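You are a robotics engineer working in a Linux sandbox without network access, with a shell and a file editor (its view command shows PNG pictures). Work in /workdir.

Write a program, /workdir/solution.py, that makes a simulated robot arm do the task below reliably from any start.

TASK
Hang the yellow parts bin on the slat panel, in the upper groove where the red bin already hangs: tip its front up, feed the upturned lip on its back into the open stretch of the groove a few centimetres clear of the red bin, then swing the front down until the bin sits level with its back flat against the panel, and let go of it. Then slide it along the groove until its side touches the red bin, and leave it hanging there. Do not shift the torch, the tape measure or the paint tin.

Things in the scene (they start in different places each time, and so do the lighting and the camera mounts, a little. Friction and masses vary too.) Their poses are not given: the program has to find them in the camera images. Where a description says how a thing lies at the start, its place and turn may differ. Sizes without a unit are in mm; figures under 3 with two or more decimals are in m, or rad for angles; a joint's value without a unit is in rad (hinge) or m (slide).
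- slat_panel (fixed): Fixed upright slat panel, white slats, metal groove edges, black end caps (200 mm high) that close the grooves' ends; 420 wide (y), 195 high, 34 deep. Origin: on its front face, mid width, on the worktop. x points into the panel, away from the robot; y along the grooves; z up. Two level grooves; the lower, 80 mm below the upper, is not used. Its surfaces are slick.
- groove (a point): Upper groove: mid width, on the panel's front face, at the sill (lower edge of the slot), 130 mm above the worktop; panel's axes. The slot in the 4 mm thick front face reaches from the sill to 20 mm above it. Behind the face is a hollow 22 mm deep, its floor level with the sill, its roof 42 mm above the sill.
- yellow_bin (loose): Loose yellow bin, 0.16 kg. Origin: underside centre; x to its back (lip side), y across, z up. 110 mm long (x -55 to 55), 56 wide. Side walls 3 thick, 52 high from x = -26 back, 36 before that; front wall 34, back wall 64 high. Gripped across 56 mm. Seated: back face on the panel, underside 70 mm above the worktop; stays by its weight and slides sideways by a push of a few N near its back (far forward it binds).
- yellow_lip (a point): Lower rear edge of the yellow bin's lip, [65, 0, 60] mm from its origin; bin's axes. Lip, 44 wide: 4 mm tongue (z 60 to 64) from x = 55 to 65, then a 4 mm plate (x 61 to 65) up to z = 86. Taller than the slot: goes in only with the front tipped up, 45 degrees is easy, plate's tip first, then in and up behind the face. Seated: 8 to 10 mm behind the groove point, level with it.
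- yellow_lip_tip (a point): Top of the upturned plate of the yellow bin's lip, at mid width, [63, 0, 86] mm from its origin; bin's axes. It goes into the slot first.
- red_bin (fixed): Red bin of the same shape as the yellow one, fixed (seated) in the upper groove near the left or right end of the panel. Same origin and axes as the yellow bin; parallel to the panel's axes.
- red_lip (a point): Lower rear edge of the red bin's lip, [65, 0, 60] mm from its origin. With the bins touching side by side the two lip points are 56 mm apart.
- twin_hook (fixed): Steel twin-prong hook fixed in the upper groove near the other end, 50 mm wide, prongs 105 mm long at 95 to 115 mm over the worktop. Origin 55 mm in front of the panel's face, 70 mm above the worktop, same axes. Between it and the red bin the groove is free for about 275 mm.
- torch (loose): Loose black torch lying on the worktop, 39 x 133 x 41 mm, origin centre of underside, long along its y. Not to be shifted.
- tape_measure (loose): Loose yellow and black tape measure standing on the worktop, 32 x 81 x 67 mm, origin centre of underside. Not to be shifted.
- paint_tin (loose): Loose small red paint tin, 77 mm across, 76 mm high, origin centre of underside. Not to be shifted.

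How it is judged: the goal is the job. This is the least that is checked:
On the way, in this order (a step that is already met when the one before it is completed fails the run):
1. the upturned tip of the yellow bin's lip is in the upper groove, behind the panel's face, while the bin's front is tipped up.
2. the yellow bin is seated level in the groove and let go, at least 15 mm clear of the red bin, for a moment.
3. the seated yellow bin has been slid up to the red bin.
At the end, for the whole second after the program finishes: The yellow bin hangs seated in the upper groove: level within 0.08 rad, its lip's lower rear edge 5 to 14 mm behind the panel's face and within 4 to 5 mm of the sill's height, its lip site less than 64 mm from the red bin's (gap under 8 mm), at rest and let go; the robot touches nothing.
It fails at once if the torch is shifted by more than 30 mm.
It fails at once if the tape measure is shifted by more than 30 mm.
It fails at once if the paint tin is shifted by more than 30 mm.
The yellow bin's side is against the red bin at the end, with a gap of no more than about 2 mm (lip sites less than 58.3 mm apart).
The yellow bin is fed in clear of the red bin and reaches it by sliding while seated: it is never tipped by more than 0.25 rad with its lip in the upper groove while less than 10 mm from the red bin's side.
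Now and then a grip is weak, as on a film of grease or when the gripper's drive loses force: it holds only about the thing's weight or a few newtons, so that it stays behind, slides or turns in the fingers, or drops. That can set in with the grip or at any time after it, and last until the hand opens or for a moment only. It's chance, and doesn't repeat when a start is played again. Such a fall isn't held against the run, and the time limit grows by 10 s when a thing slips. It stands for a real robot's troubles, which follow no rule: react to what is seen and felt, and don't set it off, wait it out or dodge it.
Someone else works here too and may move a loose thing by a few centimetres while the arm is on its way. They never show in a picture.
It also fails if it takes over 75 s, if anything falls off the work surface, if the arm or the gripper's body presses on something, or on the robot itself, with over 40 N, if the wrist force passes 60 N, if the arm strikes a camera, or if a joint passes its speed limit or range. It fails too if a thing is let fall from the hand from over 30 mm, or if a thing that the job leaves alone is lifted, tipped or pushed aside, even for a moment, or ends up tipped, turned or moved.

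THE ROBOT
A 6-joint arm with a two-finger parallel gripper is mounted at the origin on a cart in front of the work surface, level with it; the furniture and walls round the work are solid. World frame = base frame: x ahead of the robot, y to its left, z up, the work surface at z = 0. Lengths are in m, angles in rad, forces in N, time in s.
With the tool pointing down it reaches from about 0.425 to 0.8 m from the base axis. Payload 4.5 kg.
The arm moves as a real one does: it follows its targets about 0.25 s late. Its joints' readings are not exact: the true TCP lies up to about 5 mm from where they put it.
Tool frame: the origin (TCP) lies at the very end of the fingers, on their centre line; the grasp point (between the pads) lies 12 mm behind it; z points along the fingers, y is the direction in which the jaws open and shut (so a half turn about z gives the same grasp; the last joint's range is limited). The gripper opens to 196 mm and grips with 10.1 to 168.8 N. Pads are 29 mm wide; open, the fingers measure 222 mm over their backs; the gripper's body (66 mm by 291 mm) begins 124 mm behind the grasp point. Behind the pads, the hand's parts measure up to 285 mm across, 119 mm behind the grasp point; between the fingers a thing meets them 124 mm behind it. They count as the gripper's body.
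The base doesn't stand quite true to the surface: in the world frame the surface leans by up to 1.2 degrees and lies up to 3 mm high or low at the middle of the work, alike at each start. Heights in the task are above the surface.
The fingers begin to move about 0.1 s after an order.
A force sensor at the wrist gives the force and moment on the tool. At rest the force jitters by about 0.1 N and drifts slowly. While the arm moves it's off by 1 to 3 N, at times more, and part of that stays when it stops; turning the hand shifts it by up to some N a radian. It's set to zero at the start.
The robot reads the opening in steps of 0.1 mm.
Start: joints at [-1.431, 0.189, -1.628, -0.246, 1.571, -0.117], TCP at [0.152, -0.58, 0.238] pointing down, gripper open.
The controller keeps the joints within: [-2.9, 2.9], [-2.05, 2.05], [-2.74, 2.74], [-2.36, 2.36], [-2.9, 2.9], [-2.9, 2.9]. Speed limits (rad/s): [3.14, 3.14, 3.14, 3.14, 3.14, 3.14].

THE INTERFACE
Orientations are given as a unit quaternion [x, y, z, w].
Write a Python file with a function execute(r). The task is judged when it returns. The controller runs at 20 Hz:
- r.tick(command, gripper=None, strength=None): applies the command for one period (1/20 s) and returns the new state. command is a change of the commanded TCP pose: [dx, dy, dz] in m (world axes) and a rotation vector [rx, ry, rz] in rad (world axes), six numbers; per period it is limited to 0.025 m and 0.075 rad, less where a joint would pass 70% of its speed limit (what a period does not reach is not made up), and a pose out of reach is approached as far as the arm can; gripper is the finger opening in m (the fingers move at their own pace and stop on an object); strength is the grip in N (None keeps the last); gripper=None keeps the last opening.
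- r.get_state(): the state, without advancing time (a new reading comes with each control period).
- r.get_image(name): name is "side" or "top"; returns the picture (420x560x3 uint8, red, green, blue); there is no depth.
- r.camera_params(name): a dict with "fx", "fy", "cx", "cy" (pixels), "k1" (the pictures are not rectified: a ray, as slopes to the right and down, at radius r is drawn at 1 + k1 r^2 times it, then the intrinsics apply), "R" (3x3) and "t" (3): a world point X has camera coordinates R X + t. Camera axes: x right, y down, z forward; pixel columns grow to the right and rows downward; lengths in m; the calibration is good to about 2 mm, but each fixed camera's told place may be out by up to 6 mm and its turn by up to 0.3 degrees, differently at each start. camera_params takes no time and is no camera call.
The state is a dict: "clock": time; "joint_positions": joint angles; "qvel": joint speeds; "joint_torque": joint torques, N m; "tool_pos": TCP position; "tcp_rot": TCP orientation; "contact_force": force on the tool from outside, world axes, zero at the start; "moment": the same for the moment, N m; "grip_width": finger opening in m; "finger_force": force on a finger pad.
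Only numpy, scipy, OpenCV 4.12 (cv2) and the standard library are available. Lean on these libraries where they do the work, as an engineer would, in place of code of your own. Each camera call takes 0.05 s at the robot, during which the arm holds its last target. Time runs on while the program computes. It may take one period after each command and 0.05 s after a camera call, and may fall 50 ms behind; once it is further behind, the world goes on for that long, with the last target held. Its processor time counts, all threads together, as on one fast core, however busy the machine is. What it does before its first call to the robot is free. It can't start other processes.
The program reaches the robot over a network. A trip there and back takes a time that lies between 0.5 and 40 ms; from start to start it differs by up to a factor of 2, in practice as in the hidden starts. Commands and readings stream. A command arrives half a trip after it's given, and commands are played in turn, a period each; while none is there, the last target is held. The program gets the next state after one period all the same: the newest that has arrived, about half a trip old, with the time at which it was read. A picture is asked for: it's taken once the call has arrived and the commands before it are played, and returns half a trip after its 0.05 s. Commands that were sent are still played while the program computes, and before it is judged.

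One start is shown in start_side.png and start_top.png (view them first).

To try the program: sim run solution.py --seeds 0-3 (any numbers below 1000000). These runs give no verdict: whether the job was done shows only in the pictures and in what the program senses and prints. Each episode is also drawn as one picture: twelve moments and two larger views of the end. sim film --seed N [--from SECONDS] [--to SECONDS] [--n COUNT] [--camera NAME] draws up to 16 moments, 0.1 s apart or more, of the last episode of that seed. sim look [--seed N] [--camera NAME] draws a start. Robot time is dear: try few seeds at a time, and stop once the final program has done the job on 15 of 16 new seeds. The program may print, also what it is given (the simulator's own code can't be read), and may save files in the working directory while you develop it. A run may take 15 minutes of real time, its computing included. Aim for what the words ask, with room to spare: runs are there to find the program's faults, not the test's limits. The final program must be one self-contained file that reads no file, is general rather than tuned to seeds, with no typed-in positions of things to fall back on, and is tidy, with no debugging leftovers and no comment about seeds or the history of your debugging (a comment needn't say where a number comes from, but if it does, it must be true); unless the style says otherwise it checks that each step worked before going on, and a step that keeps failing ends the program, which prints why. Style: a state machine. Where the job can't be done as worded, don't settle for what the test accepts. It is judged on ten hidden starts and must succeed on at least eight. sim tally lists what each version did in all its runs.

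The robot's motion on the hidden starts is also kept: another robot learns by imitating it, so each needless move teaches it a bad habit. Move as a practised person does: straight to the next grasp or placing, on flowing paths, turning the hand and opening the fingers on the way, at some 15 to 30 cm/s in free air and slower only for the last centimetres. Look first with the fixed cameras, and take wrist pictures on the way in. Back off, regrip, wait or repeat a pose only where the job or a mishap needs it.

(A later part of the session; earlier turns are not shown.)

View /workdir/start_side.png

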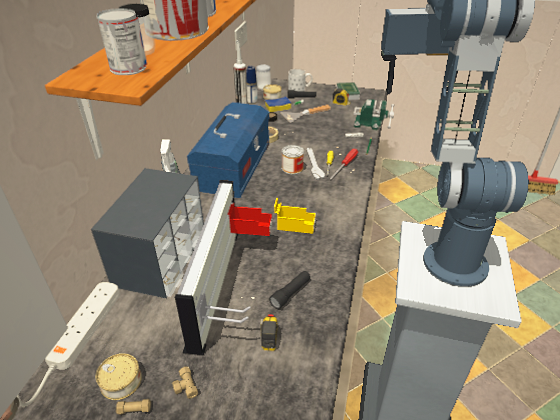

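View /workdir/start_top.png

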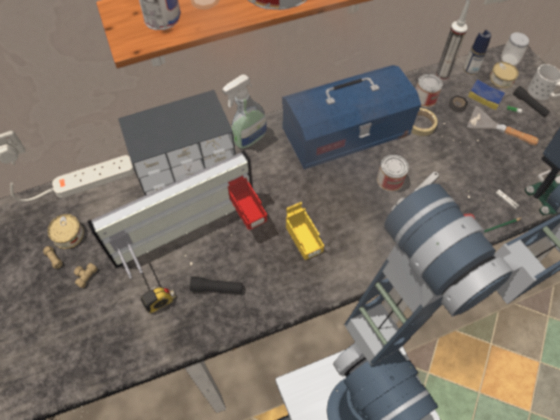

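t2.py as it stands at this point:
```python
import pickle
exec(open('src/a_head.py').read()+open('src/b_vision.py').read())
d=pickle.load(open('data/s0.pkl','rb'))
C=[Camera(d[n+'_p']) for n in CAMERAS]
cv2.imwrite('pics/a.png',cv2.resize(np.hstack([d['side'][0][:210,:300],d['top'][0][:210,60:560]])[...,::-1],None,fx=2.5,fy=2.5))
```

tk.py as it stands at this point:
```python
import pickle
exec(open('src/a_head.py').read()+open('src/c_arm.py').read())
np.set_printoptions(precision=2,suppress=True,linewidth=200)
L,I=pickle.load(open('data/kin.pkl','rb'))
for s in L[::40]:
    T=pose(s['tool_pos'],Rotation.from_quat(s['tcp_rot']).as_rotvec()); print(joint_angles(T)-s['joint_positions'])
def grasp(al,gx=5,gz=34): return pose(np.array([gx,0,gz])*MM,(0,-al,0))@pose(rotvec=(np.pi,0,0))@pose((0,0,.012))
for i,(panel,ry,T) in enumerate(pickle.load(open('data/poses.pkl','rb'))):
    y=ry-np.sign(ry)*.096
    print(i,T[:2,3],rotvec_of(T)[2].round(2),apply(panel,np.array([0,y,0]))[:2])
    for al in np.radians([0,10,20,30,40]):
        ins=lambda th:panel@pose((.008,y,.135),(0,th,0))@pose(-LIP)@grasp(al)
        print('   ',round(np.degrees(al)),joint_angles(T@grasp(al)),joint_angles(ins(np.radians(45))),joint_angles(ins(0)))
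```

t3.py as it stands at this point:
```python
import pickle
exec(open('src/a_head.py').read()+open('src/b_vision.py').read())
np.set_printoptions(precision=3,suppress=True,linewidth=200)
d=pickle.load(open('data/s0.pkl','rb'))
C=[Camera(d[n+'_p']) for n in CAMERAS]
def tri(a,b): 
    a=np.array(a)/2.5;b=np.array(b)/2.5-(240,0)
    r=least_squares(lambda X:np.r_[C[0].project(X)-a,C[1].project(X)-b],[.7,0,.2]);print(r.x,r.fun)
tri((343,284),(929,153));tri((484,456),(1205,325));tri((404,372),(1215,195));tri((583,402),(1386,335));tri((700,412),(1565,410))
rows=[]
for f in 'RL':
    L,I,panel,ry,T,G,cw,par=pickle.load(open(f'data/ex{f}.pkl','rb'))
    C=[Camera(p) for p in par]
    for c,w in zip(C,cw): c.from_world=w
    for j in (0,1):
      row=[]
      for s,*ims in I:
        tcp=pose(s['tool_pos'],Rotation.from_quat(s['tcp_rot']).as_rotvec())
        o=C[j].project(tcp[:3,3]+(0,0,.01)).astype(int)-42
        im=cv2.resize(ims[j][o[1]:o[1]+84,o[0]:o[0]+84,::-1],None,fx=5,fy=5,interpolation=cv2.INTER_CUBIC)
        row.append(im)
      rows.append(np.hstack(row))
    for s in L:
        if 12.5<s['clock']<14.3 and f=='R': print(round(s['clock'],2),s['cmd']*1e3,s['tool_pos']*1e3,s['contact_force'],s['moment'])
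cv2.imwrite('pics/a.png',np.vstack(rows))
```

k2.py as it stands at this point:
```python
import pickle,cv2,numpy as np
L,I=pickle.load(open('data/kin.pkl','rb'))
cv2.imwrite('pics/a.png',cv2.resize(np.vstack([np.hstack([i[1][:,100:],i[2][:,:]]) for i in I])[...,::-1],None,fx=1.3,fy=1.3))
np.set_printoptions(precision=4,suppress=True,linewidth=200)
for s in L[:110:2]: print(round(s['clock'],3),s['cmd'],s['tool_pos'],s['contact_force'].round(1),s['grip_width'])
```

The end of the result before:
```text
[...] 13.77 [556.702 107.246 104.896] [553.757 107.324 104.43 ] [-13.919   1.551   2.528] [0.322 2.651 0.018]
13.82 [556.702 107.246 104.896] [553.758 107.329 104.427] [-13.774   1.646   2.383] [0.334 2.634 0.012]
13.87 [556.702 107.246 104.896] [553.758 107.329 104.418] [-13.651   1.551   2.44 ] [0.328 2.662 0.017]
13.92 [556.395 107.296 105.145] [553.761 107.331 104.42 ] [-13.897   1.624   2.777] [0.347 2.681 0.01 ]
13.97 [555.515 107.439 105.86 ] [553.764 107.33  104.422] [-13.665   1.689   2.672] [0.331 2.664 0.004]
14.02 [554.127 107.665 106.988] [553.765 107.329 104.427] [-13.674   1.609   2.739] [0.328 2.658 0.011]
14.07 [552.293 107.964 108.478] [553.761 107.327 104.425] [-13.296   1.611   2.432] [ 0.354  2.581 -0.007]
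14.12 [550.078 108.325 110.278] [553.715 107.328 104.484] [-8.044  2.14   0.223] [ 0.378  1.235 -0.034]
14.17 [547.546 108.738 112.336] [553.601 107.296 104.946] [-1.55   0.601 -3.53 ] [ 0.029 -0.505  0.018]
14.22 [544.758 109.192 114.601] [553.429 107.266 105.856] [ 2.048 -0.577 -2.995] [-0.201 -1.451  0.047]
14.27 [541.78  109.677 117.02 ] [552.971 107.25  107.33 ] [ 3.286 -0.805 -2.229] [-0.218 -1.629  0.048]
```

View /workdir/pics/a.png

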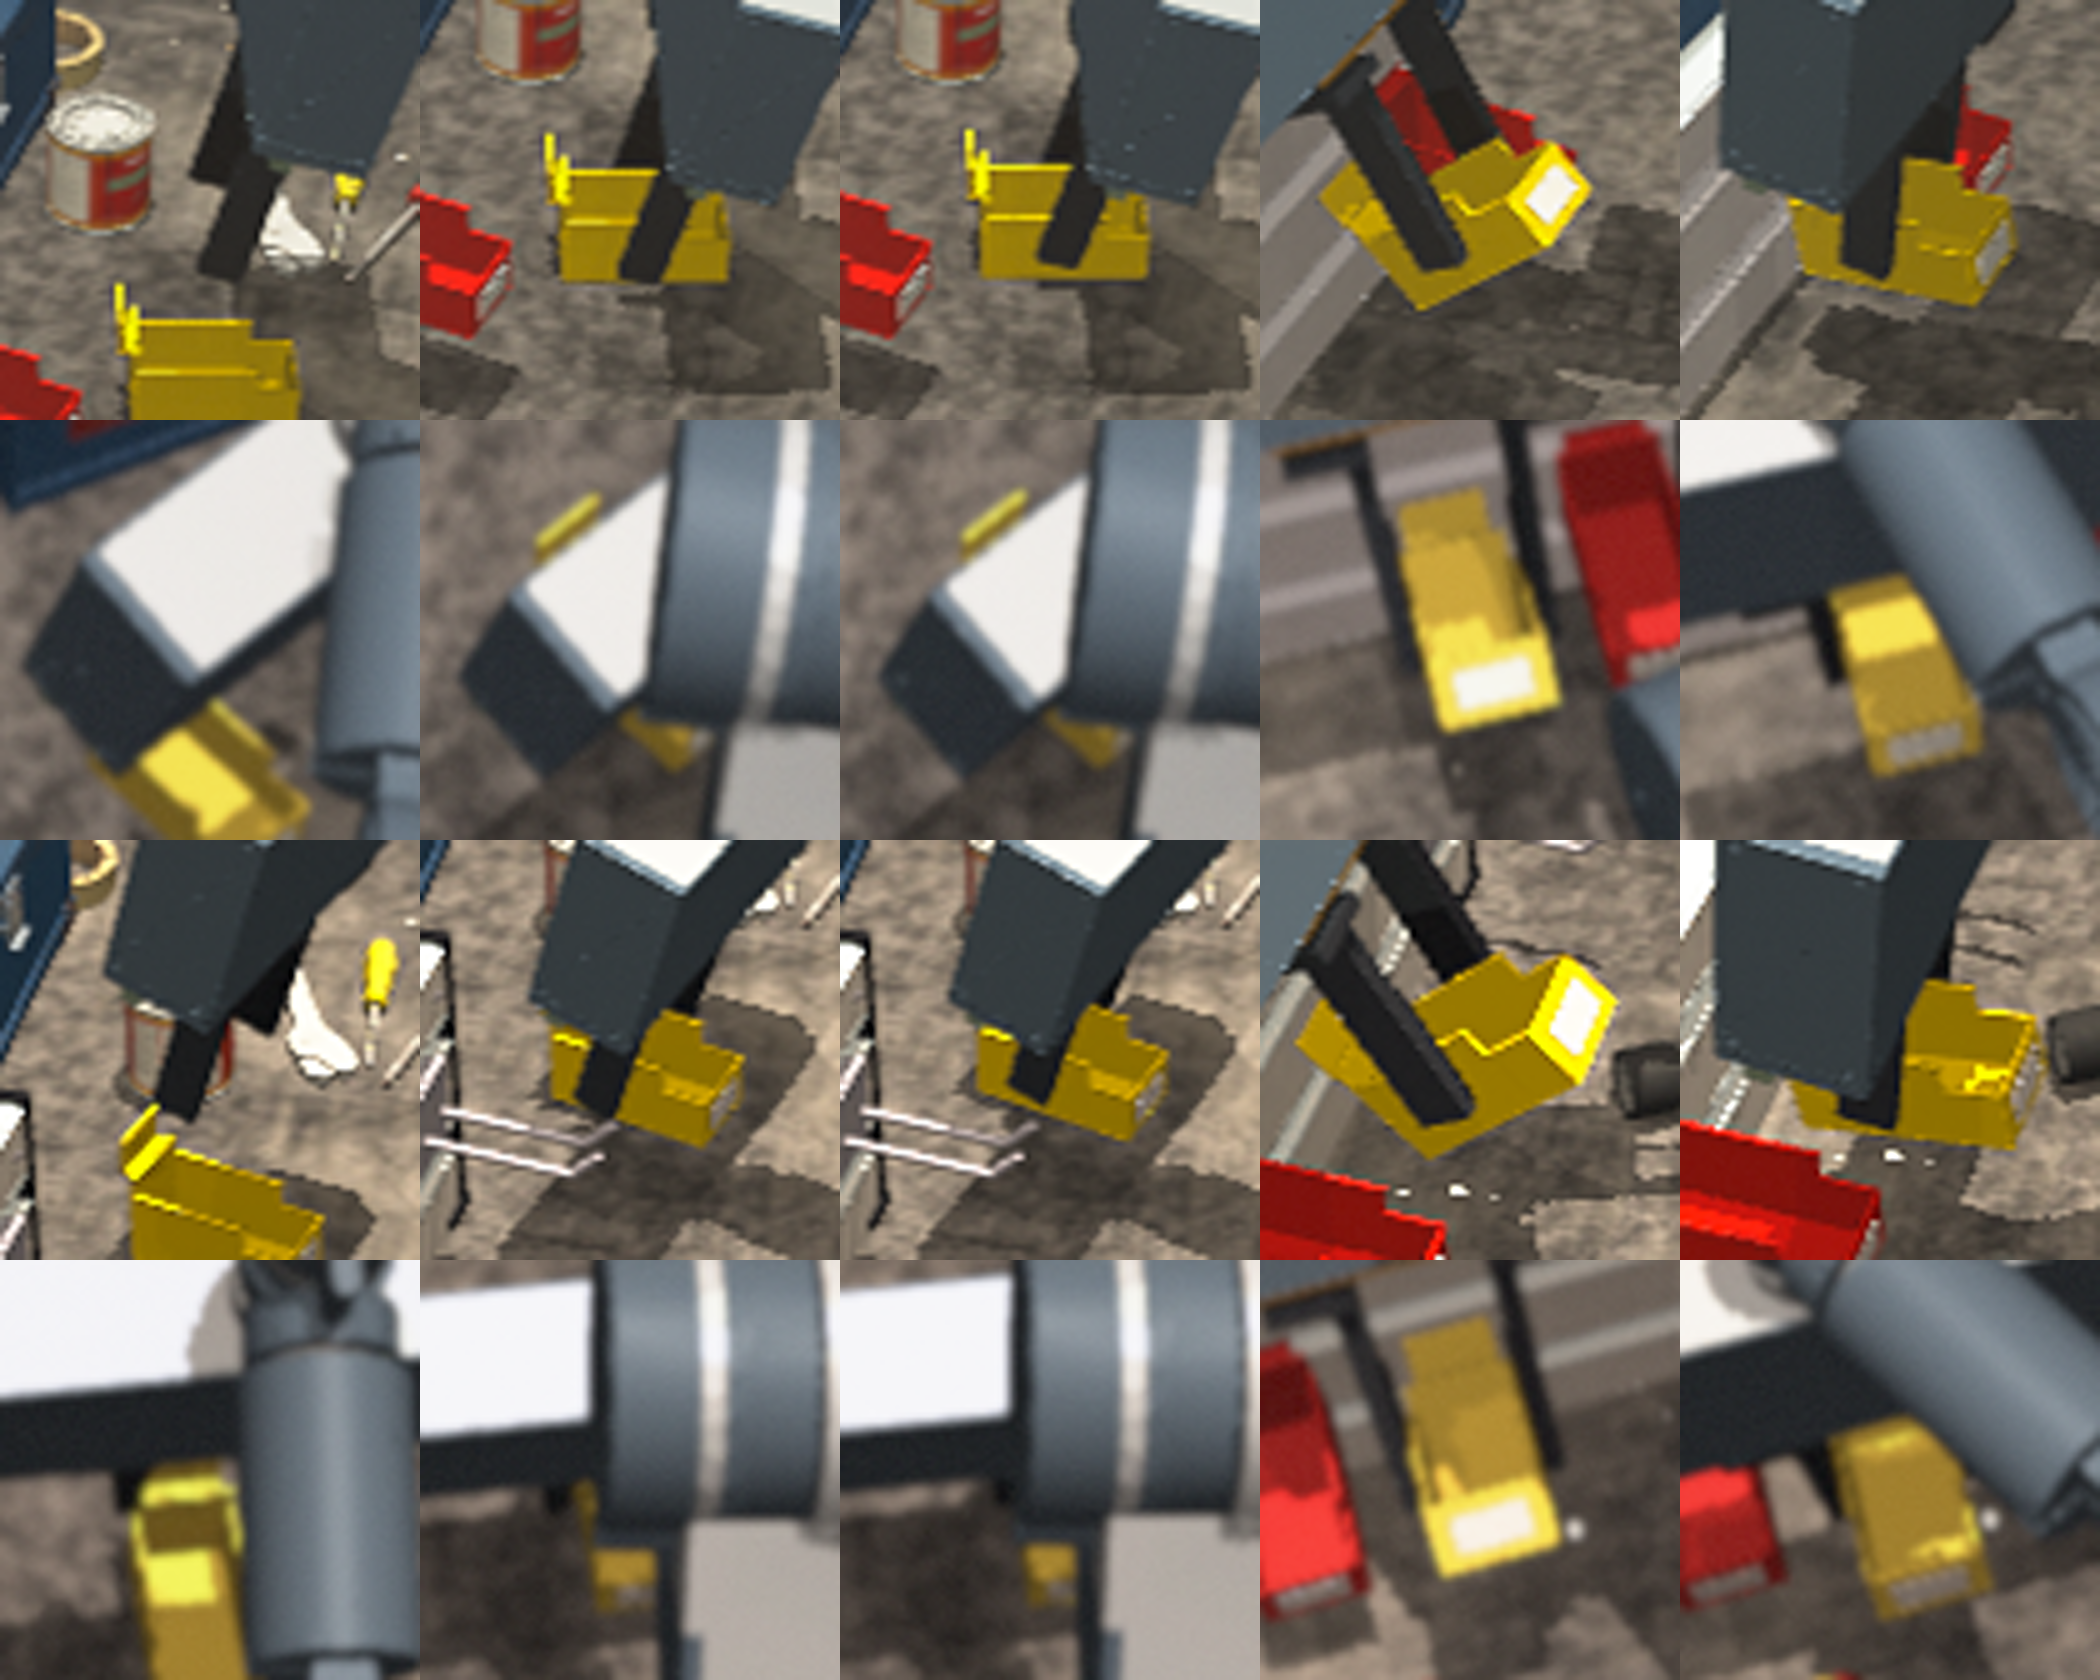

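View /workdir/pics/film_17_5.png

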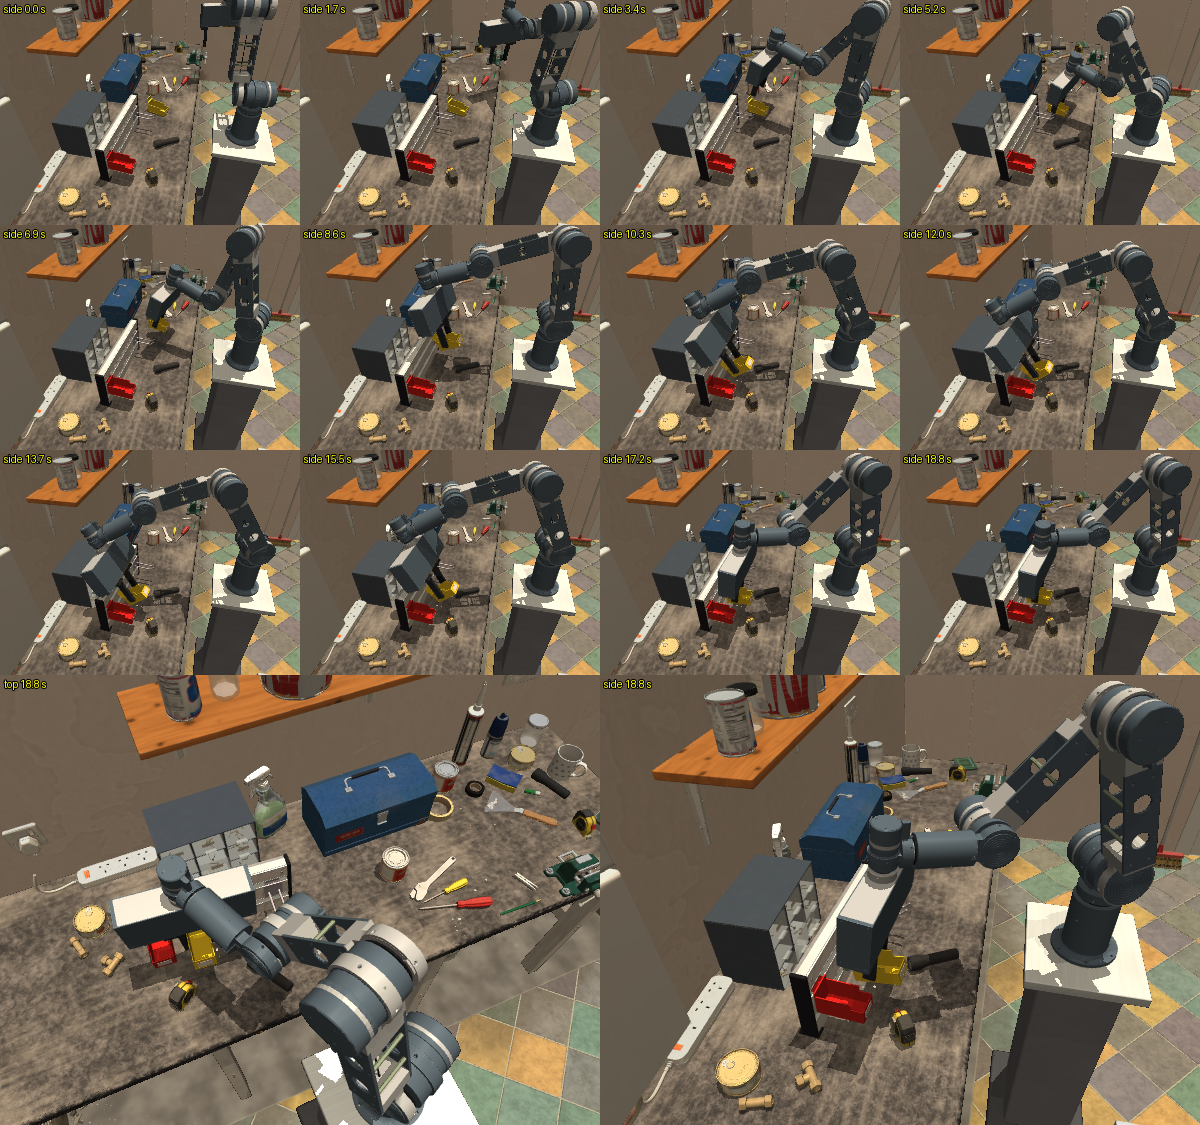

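```bash
cd /workdir; cat > t4.py <<'E'
import pickle
exec(open('src/a_head.py').read()+open('src/b_vision.py').read()+open('src/c_arm.py').read())
np.set_printoptions(precision=3,suppress=True,linewidth=200)
def solids(s):
    q=s['joint_positions']; tcp=pose(s['tool_pos'],Rotation.from_quat(s['tcp_rot']).as_rotvec()); w=s['grip_width']*500
    sh=pose((0,0,SHOULDER_HEIGHT),(0,0,q[0]))@pose(rotvec=(0,q[1],0)); el=sh@pose((0,0,UPPER_ARM),(0,-q[2],0)); wr=el@pose((0,0,FOREARM),(0,q[3],0))
    parts=[(tcp,boxes_mm((-14.5,14.5,w,w+13,-136,0),(-14.5,14.5,-w-13,-w,-136,0),(-33,33,-145.5,145.5,-250,-136),(-30,30,-30,30,-365,-250))),
      (wr,boxes_mm((-33,33,37,103,40,195),(-45,45,-50,95,-45,45))),(el,boxes_mm((-35,35,-50,15,50,270),(-65,65,-60,110,-65,65))),(sh,boxes_mm((-40,40,30,110,60,310)))]
    return np.vstack([apply(T,corners(b)) for T,b in parts])
rows=[]
for f,ks in (('R',(2,3)),('L',(3,4))):
    L,I,panel,ry,T,G,cw,par=pickle.load(open(f'data/ex{f}.pkl','rb'))
    C=[Camera(p) for p in par]
    for c,w in zip(C,cw): c.from_world=w
    for k in ks:
      s,*ims=I[k]; row=[]
      for j in (0,1):
        im=cv2.resize(ims[j][...,::-1],None,fx=2,fy=2,interpolation=cv2.INTER_CUBIC)
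        shelf=corners(boxes_mm((713,890,-400,272,515,533)))
        for o in C[j].project(np.vstack([solids(s),shelf])): cv2.polylines(im,[cv2.convexHull((o*2+.5).astype(np.int32))],True,(0,255,0),1)
        row.append(im[:,100:1060])
      rows.append(np.hstack(row))
cv2.imwrite('pics/a.png',np.vstack(rows[:2]));cv2.imwrite('pics/b.png',np.vstack(rows[2:]))
E
python3 t4.py
```

View /workdir/pics/a.png

View /workdir/pics/b.png

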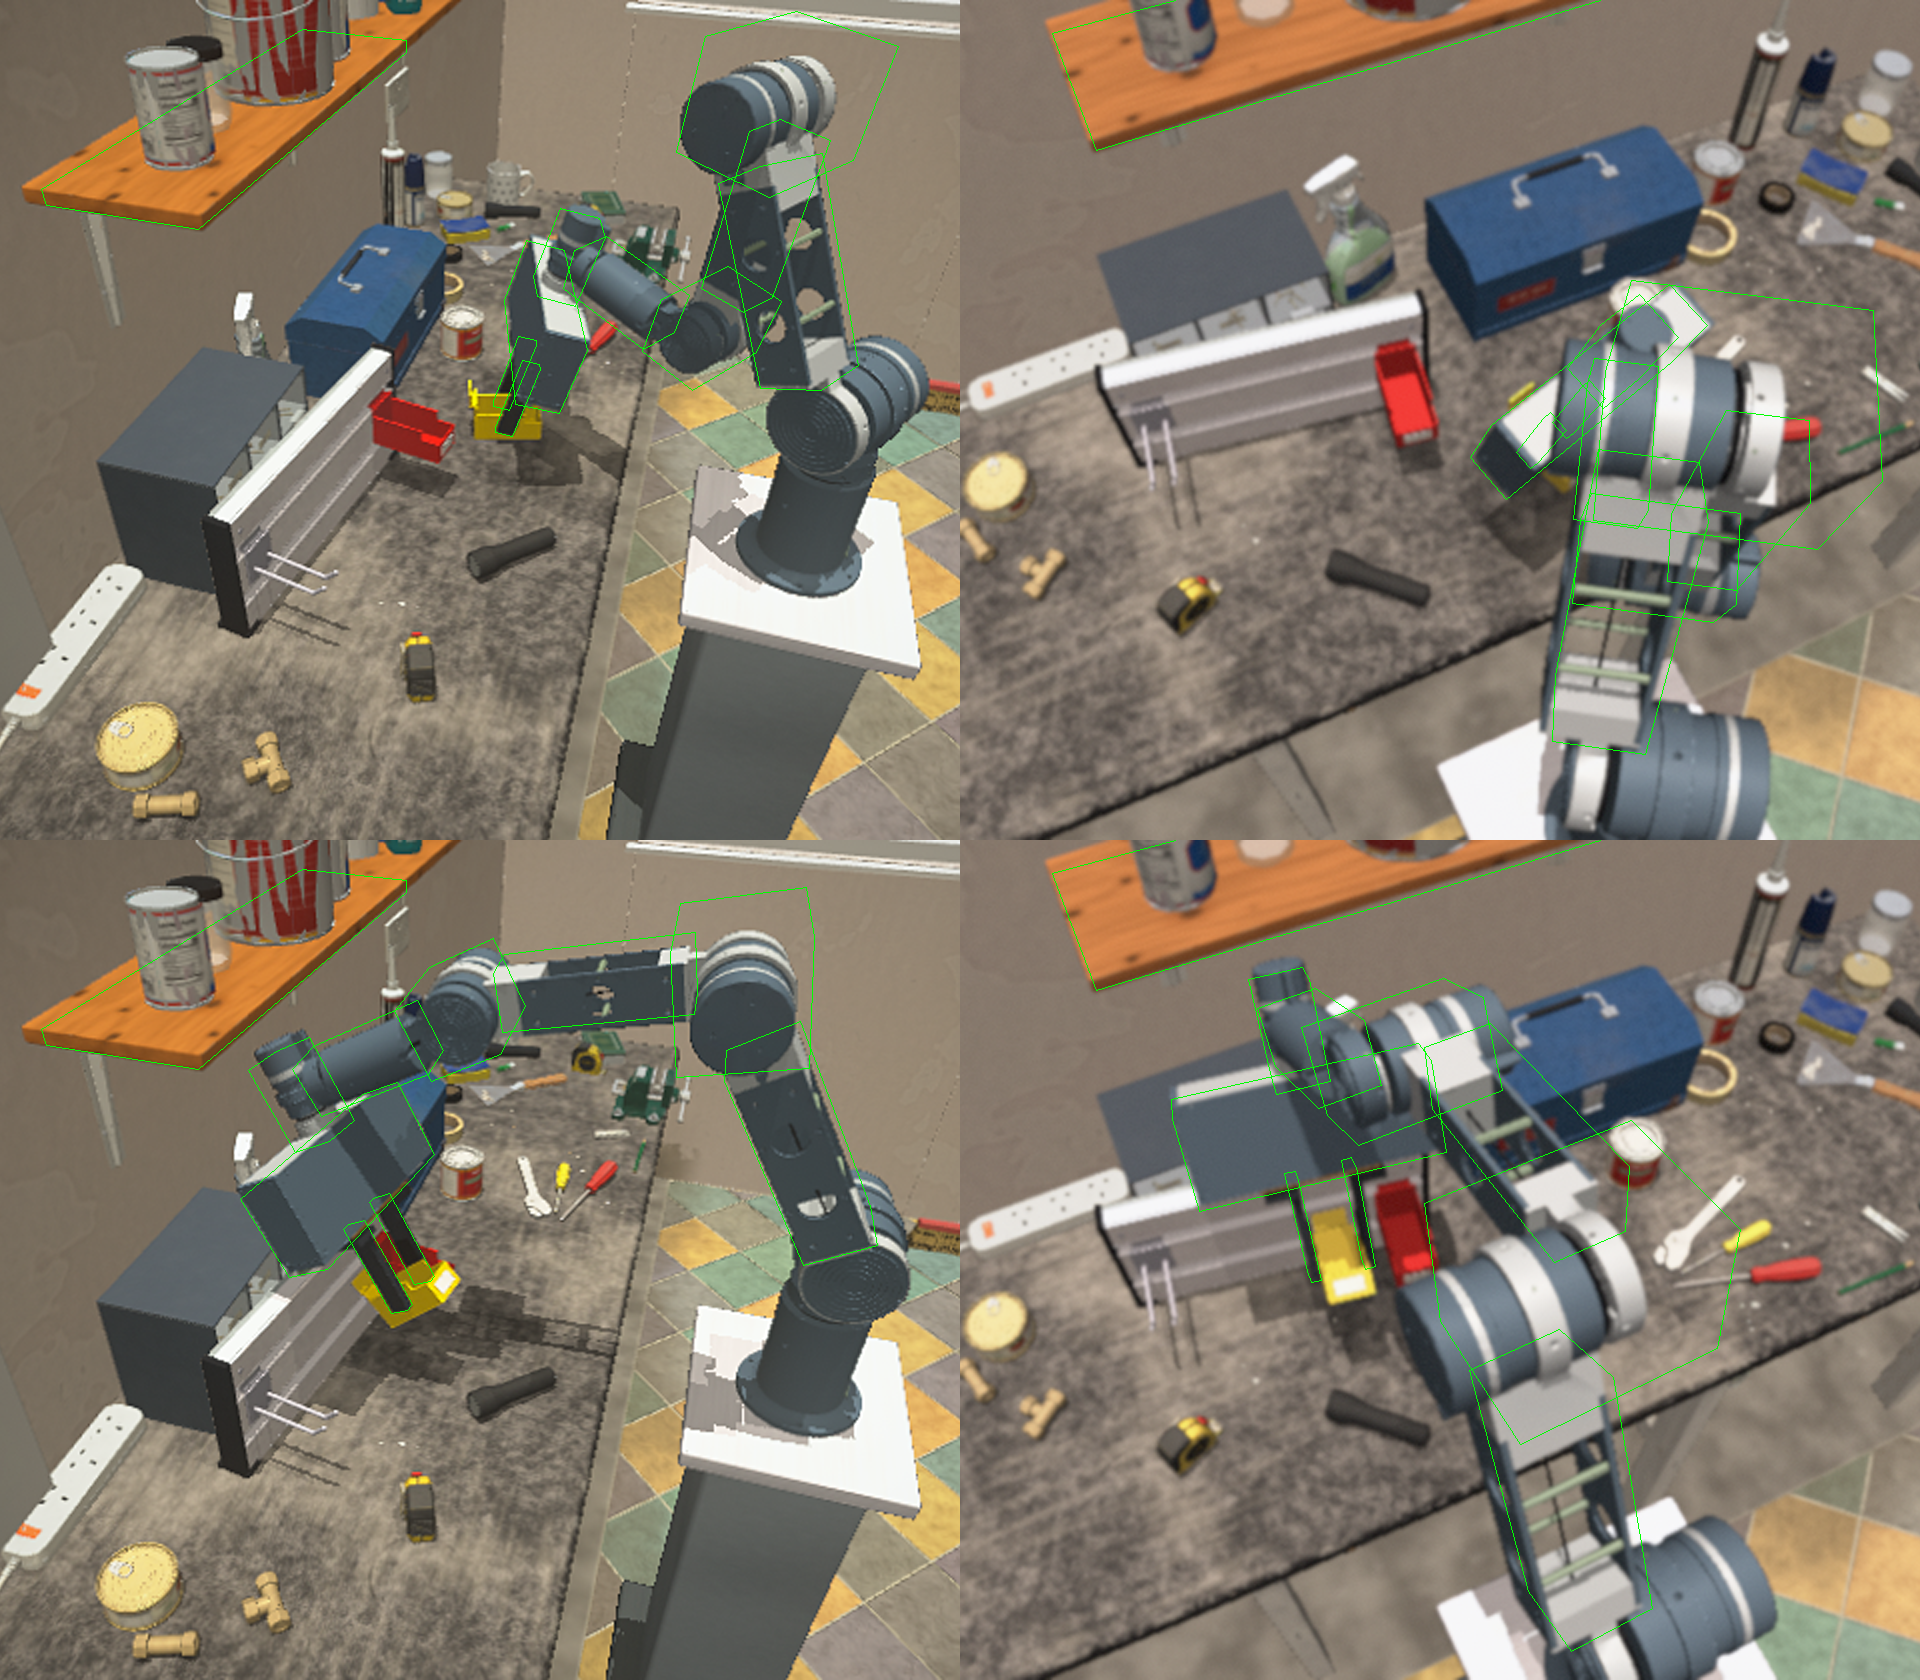

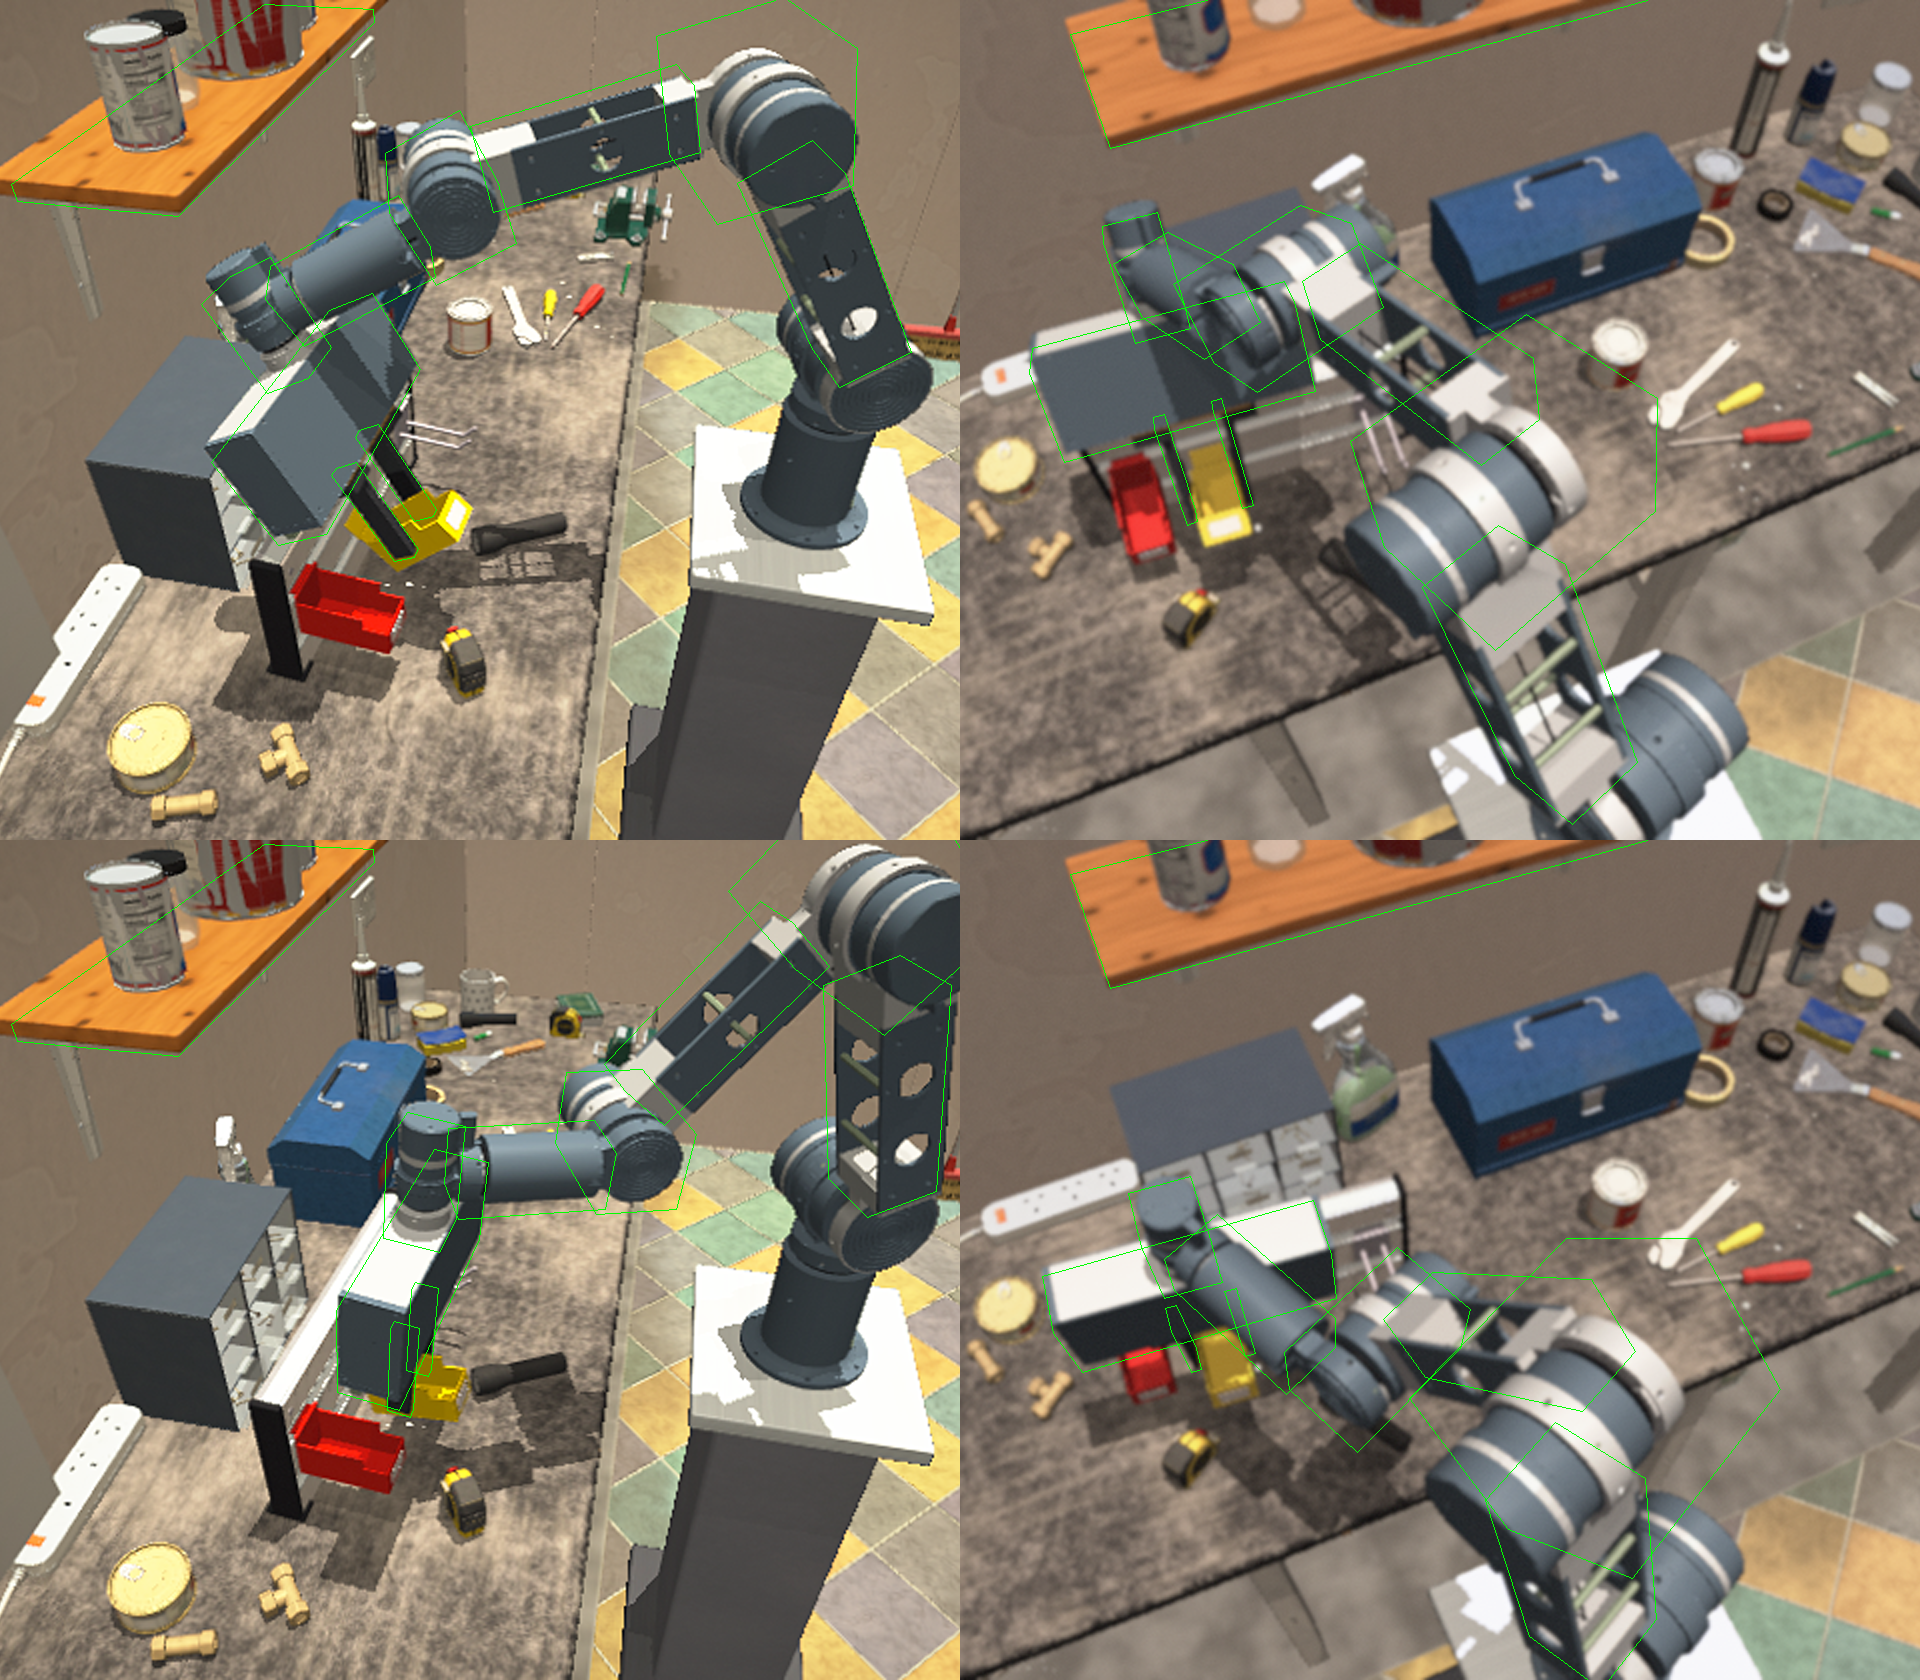

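```bash
cd /workdir; cat > t5.py <<'E'
import numpy as np
binb=[(-55,55,0,52),(52,55,0,64),(55,65,60,64),(61,65,60,86)]
pan=[(0,40,-130,0),(0,4,20,65),(0,40,42,65),(26,40,-130,65)]
def pts(b): 
    x0,x1,z0,z1=b; xs=np.arange(x0,x1+.1,.5);zs=np.arange(z0,z1+.1,.5)
    return np.vstack([np.c_[xs,xs*0+z0],np.c_[xs,xs*0+z1],np.c_[zs*0+x0,zs],np.c_[zs*0+x1,zs]])
B=np.vstack([pts(b) for b in binb])-(65,60); B=B[B[:,0]>-16]
def clr(x,z,th):
    c,s=np.cos(th),np.sin(th); P=np.c_[x+c*B[:,0]+s*B[:,1],z-s*B[:,0]+c*B[:,1]]
    return min(np.hypot(np.maximum(np.maximum(b[0]-P[:,0],P[:,0]-b[1]),0),np.maximum(np.maximum(b[2]-P[:,1],P[:,1]-b[3]),0)).min() for b in pan)
if __name__=='__main__':
  for th in (50,45,40,35,30,25,20,15,10,5,2,0):
    print(th,' '.join('%d:%4.1f/%.1f'%(x,*max(((z,clr(x,z,np.radians(th))) for z in np.arange(-14,14,.5)),key=lambda a:round(a[1],1))) for x in (-16,-12,-8,-4,-2,0,2,4,6,7,8,9,10)))
E
python3 t5.py
cat > t6.py <<'E'
import pickle,time
exec(open('src/a_head.py').read()+open('src/b_vision.py').read()+open('src/c_arm.py').read())
np.set_printoptions(precision=2,suppress=True,linewidth=200)
rows=[]
for f in 'RL':
    L,I,panel,ry,T,G,cw,par=pickle.load(open(f'data/ex{f}.pkl','rb'))
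    C=[Camera(p) for p in par]
    for c,w in zip(C,cw): c.from_world=w
    row=[]
    for k in (2,3,4):
      s,*ims=I[k]; P=[Picture(c,i) for c,i in zip(C,ims)]
      tcp=pose(s['tool_pos'],Rotation.from_quat(s['tcp_rot']).as_rotvec())
      hb=boxes_mm((-14.5,14.5,-41,-28,-136,0),(-33,33,-145.5,145.5,-250,-136))
      B,n=YELLOW.fit(P,tcp@inv(G),np.r_[.01,.01,.01,.01,.1,.01],apply(tcp,corners(hb)))
      d=inv(tcp@inv(G))@B; print(f,k,n,(apply(B,BIN_CENTRE)-apply(tcp@inv(G),BIN_CENTRE))*1e3,np.degrees(rotvec_of(d)),apply(inv(panel)@B,LIP_TIP)*1e3)
      if k!=3: continue
      hand=B@G
      for j in (0,1):
        o=C[j].project(tcp[:3,3]+(0,0,.01)).astype(int)-35
        im=cv2.resize(ims[j][o[1]:o[1]+70,o[0]:o[0]+70,::-1],None,fx=12,fy=12,interpolation=cv2.INTER_CUBIC)
        for q in C[j].project(np.vstack([apply(hand,corners(hb[:1])),apply(B,YELLOW.solids)])): cv2.polylines(im,[cv2.convexHull(((q-o+.5)*12).astype(np.int32))],True,(255,255,0),1)
        row.append(im)
    rows.append(np.hstack(row))
    s=[s for s in L if s['contact_force'][0]<-1.5 and s['clock']>12][0]; s3=I[3][0]
    print('touch after',(s['tool_pos']-s3['tool_pos'])@panel[:3,0]*1e3)
cv2.imwrite('pics/a.png',np.vstack(rows))
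E
python3 t6.py
```

View /workdir/pics/a.png

```text
50 -16:-6.0/5.7 -12:-4.0/4.4 -8:-1.0/4.4 -4: 2.5/4.3 -2: 4.0/4.4 0: 5.0/4.9 2: 4.5/4.1 4: 2.5/2.1 6: 0.5/0.1 7:-14.0/0.0 8:-14.0/0.0 9:-14.0/0.0 10:-14.0/0.0
45 -16:-7.5/6.0 -12:-5.5/4.3 -8:-3.0/3.5 -4: 1.0/3.5 -2: 3.0/3.6 0: 4.5/4.1 2: 5.0/5.0 4: 4.0/3.6 6: 2.0/1.6 7: 1.0/0.6 8:-14.0/0.0 9:-14.0/0.0 10:-14.0/0.0
40 -16:-9.0/6.5 -12:-7.0/4.5 -8:-5.0/2.9 -4:-0.5/2.7 -2: 2.0/2.8 0: 3.5/3.5 2: 4.5/4.4 4: 5.0/4.9 6: 3.5/3.3 7: 2.5/2.3 8: 1.5/1.3 9: 0.5/0.3 10:-14.0/0.0
35 -16:-10.0/7.4 -12:-8.5/4.9 -8:-6.5/2.8 -4:-2.0/2.1 -2: 1.0/2.0 0: 2.5/2.5 2: 3.5/3.5 4: 5.0/4.6 6: 5.0/4.9 7: 4.5/4.1 8: 3.5/3.1 9: 2.5/2.1 10: 1.5/1.1
30 -16:-11.0/8.4 -12:-9.5/5.6 -8:-7.5/3.0 -4:-4.5/1.2 -2:-1.0/1.2 0: 1.5/1.5 2: 3.0/2.8 4: 4.0/4.0 6: 5.0/5.0 7: 5.5/5.1 8: 5.0/5.0 9: 4.0/4.0 10: 3.5/3.0
25 -16:-12.0/9.4 -12:-10.5/6.4 -8:-9.0/3.4 -4:-6.5/0.9 -2:-3.5/0.3 0: 0.5/0.5 2: 2.0/1.8 4: 3.0/3.0 6: 4.5/4.4 7: 5.0/5.0 8: 6.0/5.3 9: 6.5/4.5 10: 7.0/3.9
20 -16:-12.5/10.8 -12:-11.5/7.3 -8:-9.5/4.3 -4:-7.5/1.2 -2:-14.0/0.0 0:-14.0/0.0 2: 1.0/0.6 4: 2.0/2.0 6: 3.5/3.5 7: 4.5/4.1 8: 6.0/4.5 9: 8.0/4.2 10: 8.5/3.4
15 -16:-13.0/12.1 -12:-12.0/8.5 -8:-10.5/5.0 -4:-8.0/1.8 -2:-6.5/0.3 0:-14.0/0.0 2:-14.0/0.0 4: 1.0/0.9 6: 2.5/2.5 7: 3.5/3.2 8: 5.0/3.6 9: 9.0/3.6 10:10.0/2.9
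10 -16:-13.0/13.5 -12:-12.0/9.7 -8:-11.0/6.0 -4:-8.5/2.5 -2:-7.0/0.8 0:-14.0/0.0 2:-14.0/0.0 4:-14.0/0.0 6: 1.5/1.2 7: 2.0/2.0 8: 3.5/2.7 9: 9.0/2.7 10:12.0/2.2
5 -16:-12.5/14.9 -12:-11.5/11.0 -8:-10.5/7.1 -4:-9.5/3.2 -2:-8.5/1.3 0:-14.0/0.0 2:-14.0/0.0 4:-14.0/0.0 6:-14.0/0.0 7: 1.0/0.7 8: 2.0/1.6 9: 9.5/1.9 10:13.0/1.2
2 -16:-12.5/15.6 -12:-12.5/11.6 -8:-9.5/7.7 -4:-10.0/3.7 -2:-10.0/1.7 0:-14.0/0.0 2:-14.0/0.0 4:-14.0/0.0 6:-14.0/0.0 7:-14.0/0.0 8: 1.0/0.7 9:10.0/1.4 10:13.0/0.5
0 -16:-14.0/16.0 -12:-14.0/12.0 -8:-14.0/8.0 -4:-14.0/4.0 -2:-14.0/2.0 0:-14.0/0.0 2:-14.0/0.0 4:-14.0/0.0 6:-14.0/0.0 7:-14.0/0.0 8:-14.0/0.0 9: 1.0/1.0 10:-14.0/0.0
R 2 [226, 51] [ 0.32 -2.13  0.22] [ 0.15  0.17 -0.46] [ -81.75 -312.23   87.32]
R 3 [218, 193] [ 1.57 -2.24 -0.39] [ 0.24 -0.11  0.14] [-16.04 -70.01 142.42]
R 4 [126, 113] [ 0.69 -1.07  2.  ] [-0.21 -0.12 -0.29] [-26.55 -68.98 163.97]
touch after 14.302339505879335
L 2 [127, 26] [-3.83 -5.54 -0.46] [ 0.03 -0.4  -0.15] [ -23.53 -355.24   90.74]
L 3 [170, 254] [-0.8  -3.41  5.46] [ 0.34 -0.06 -0.19] [-18.45  63.4  148.25]
L 4 [88, 155] [-3.55 -3.04  3.12] [ 0.04  0.1  -0.18] [-30.56  63.94 165.01]
touch after 17.137747251339654
```

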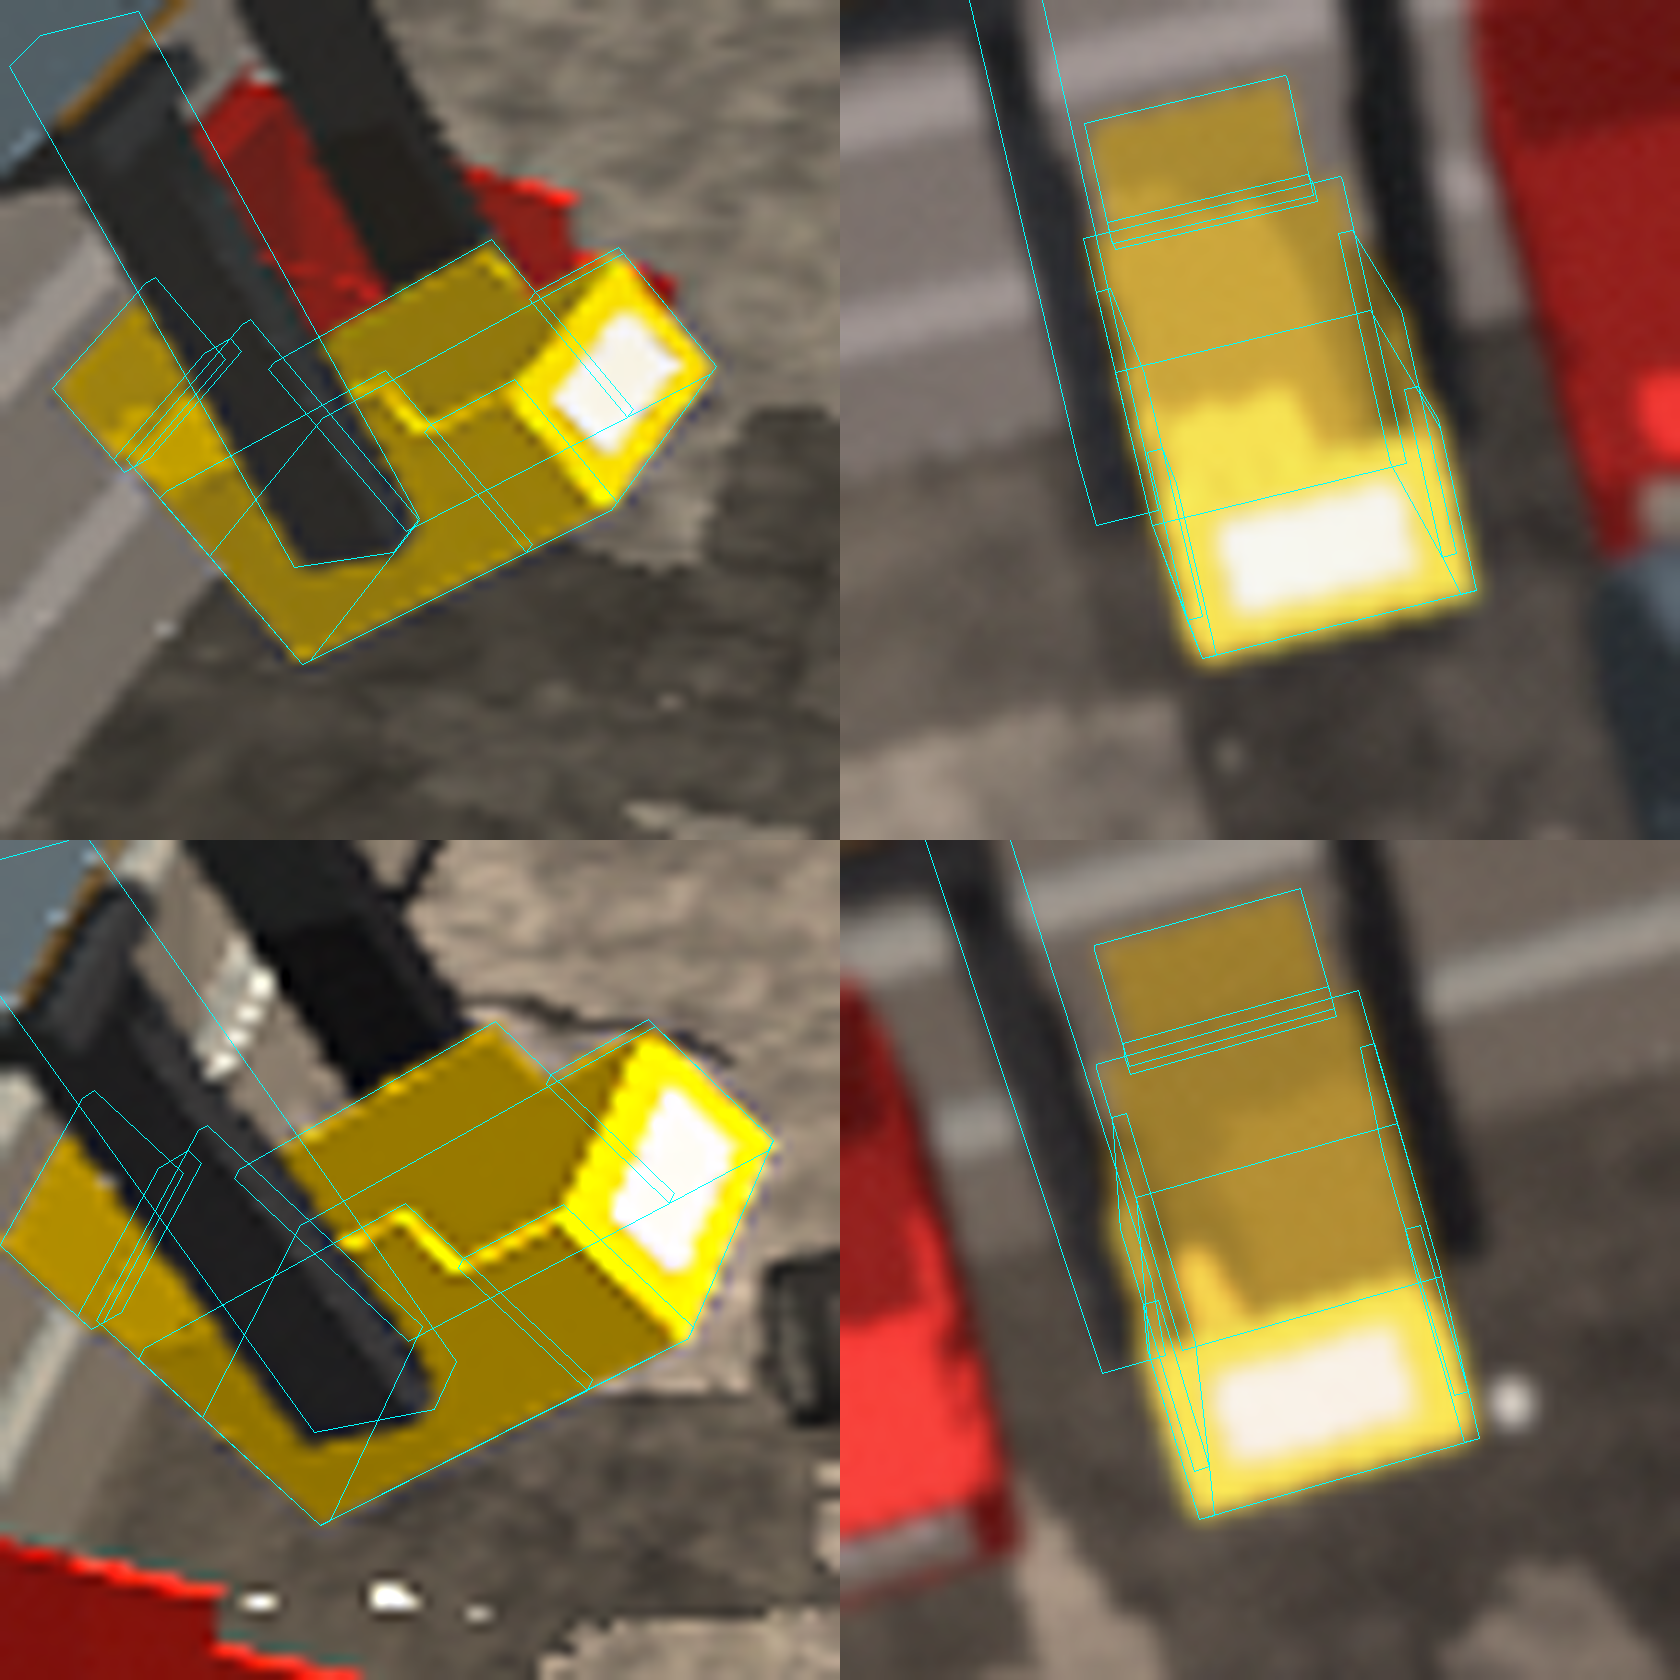

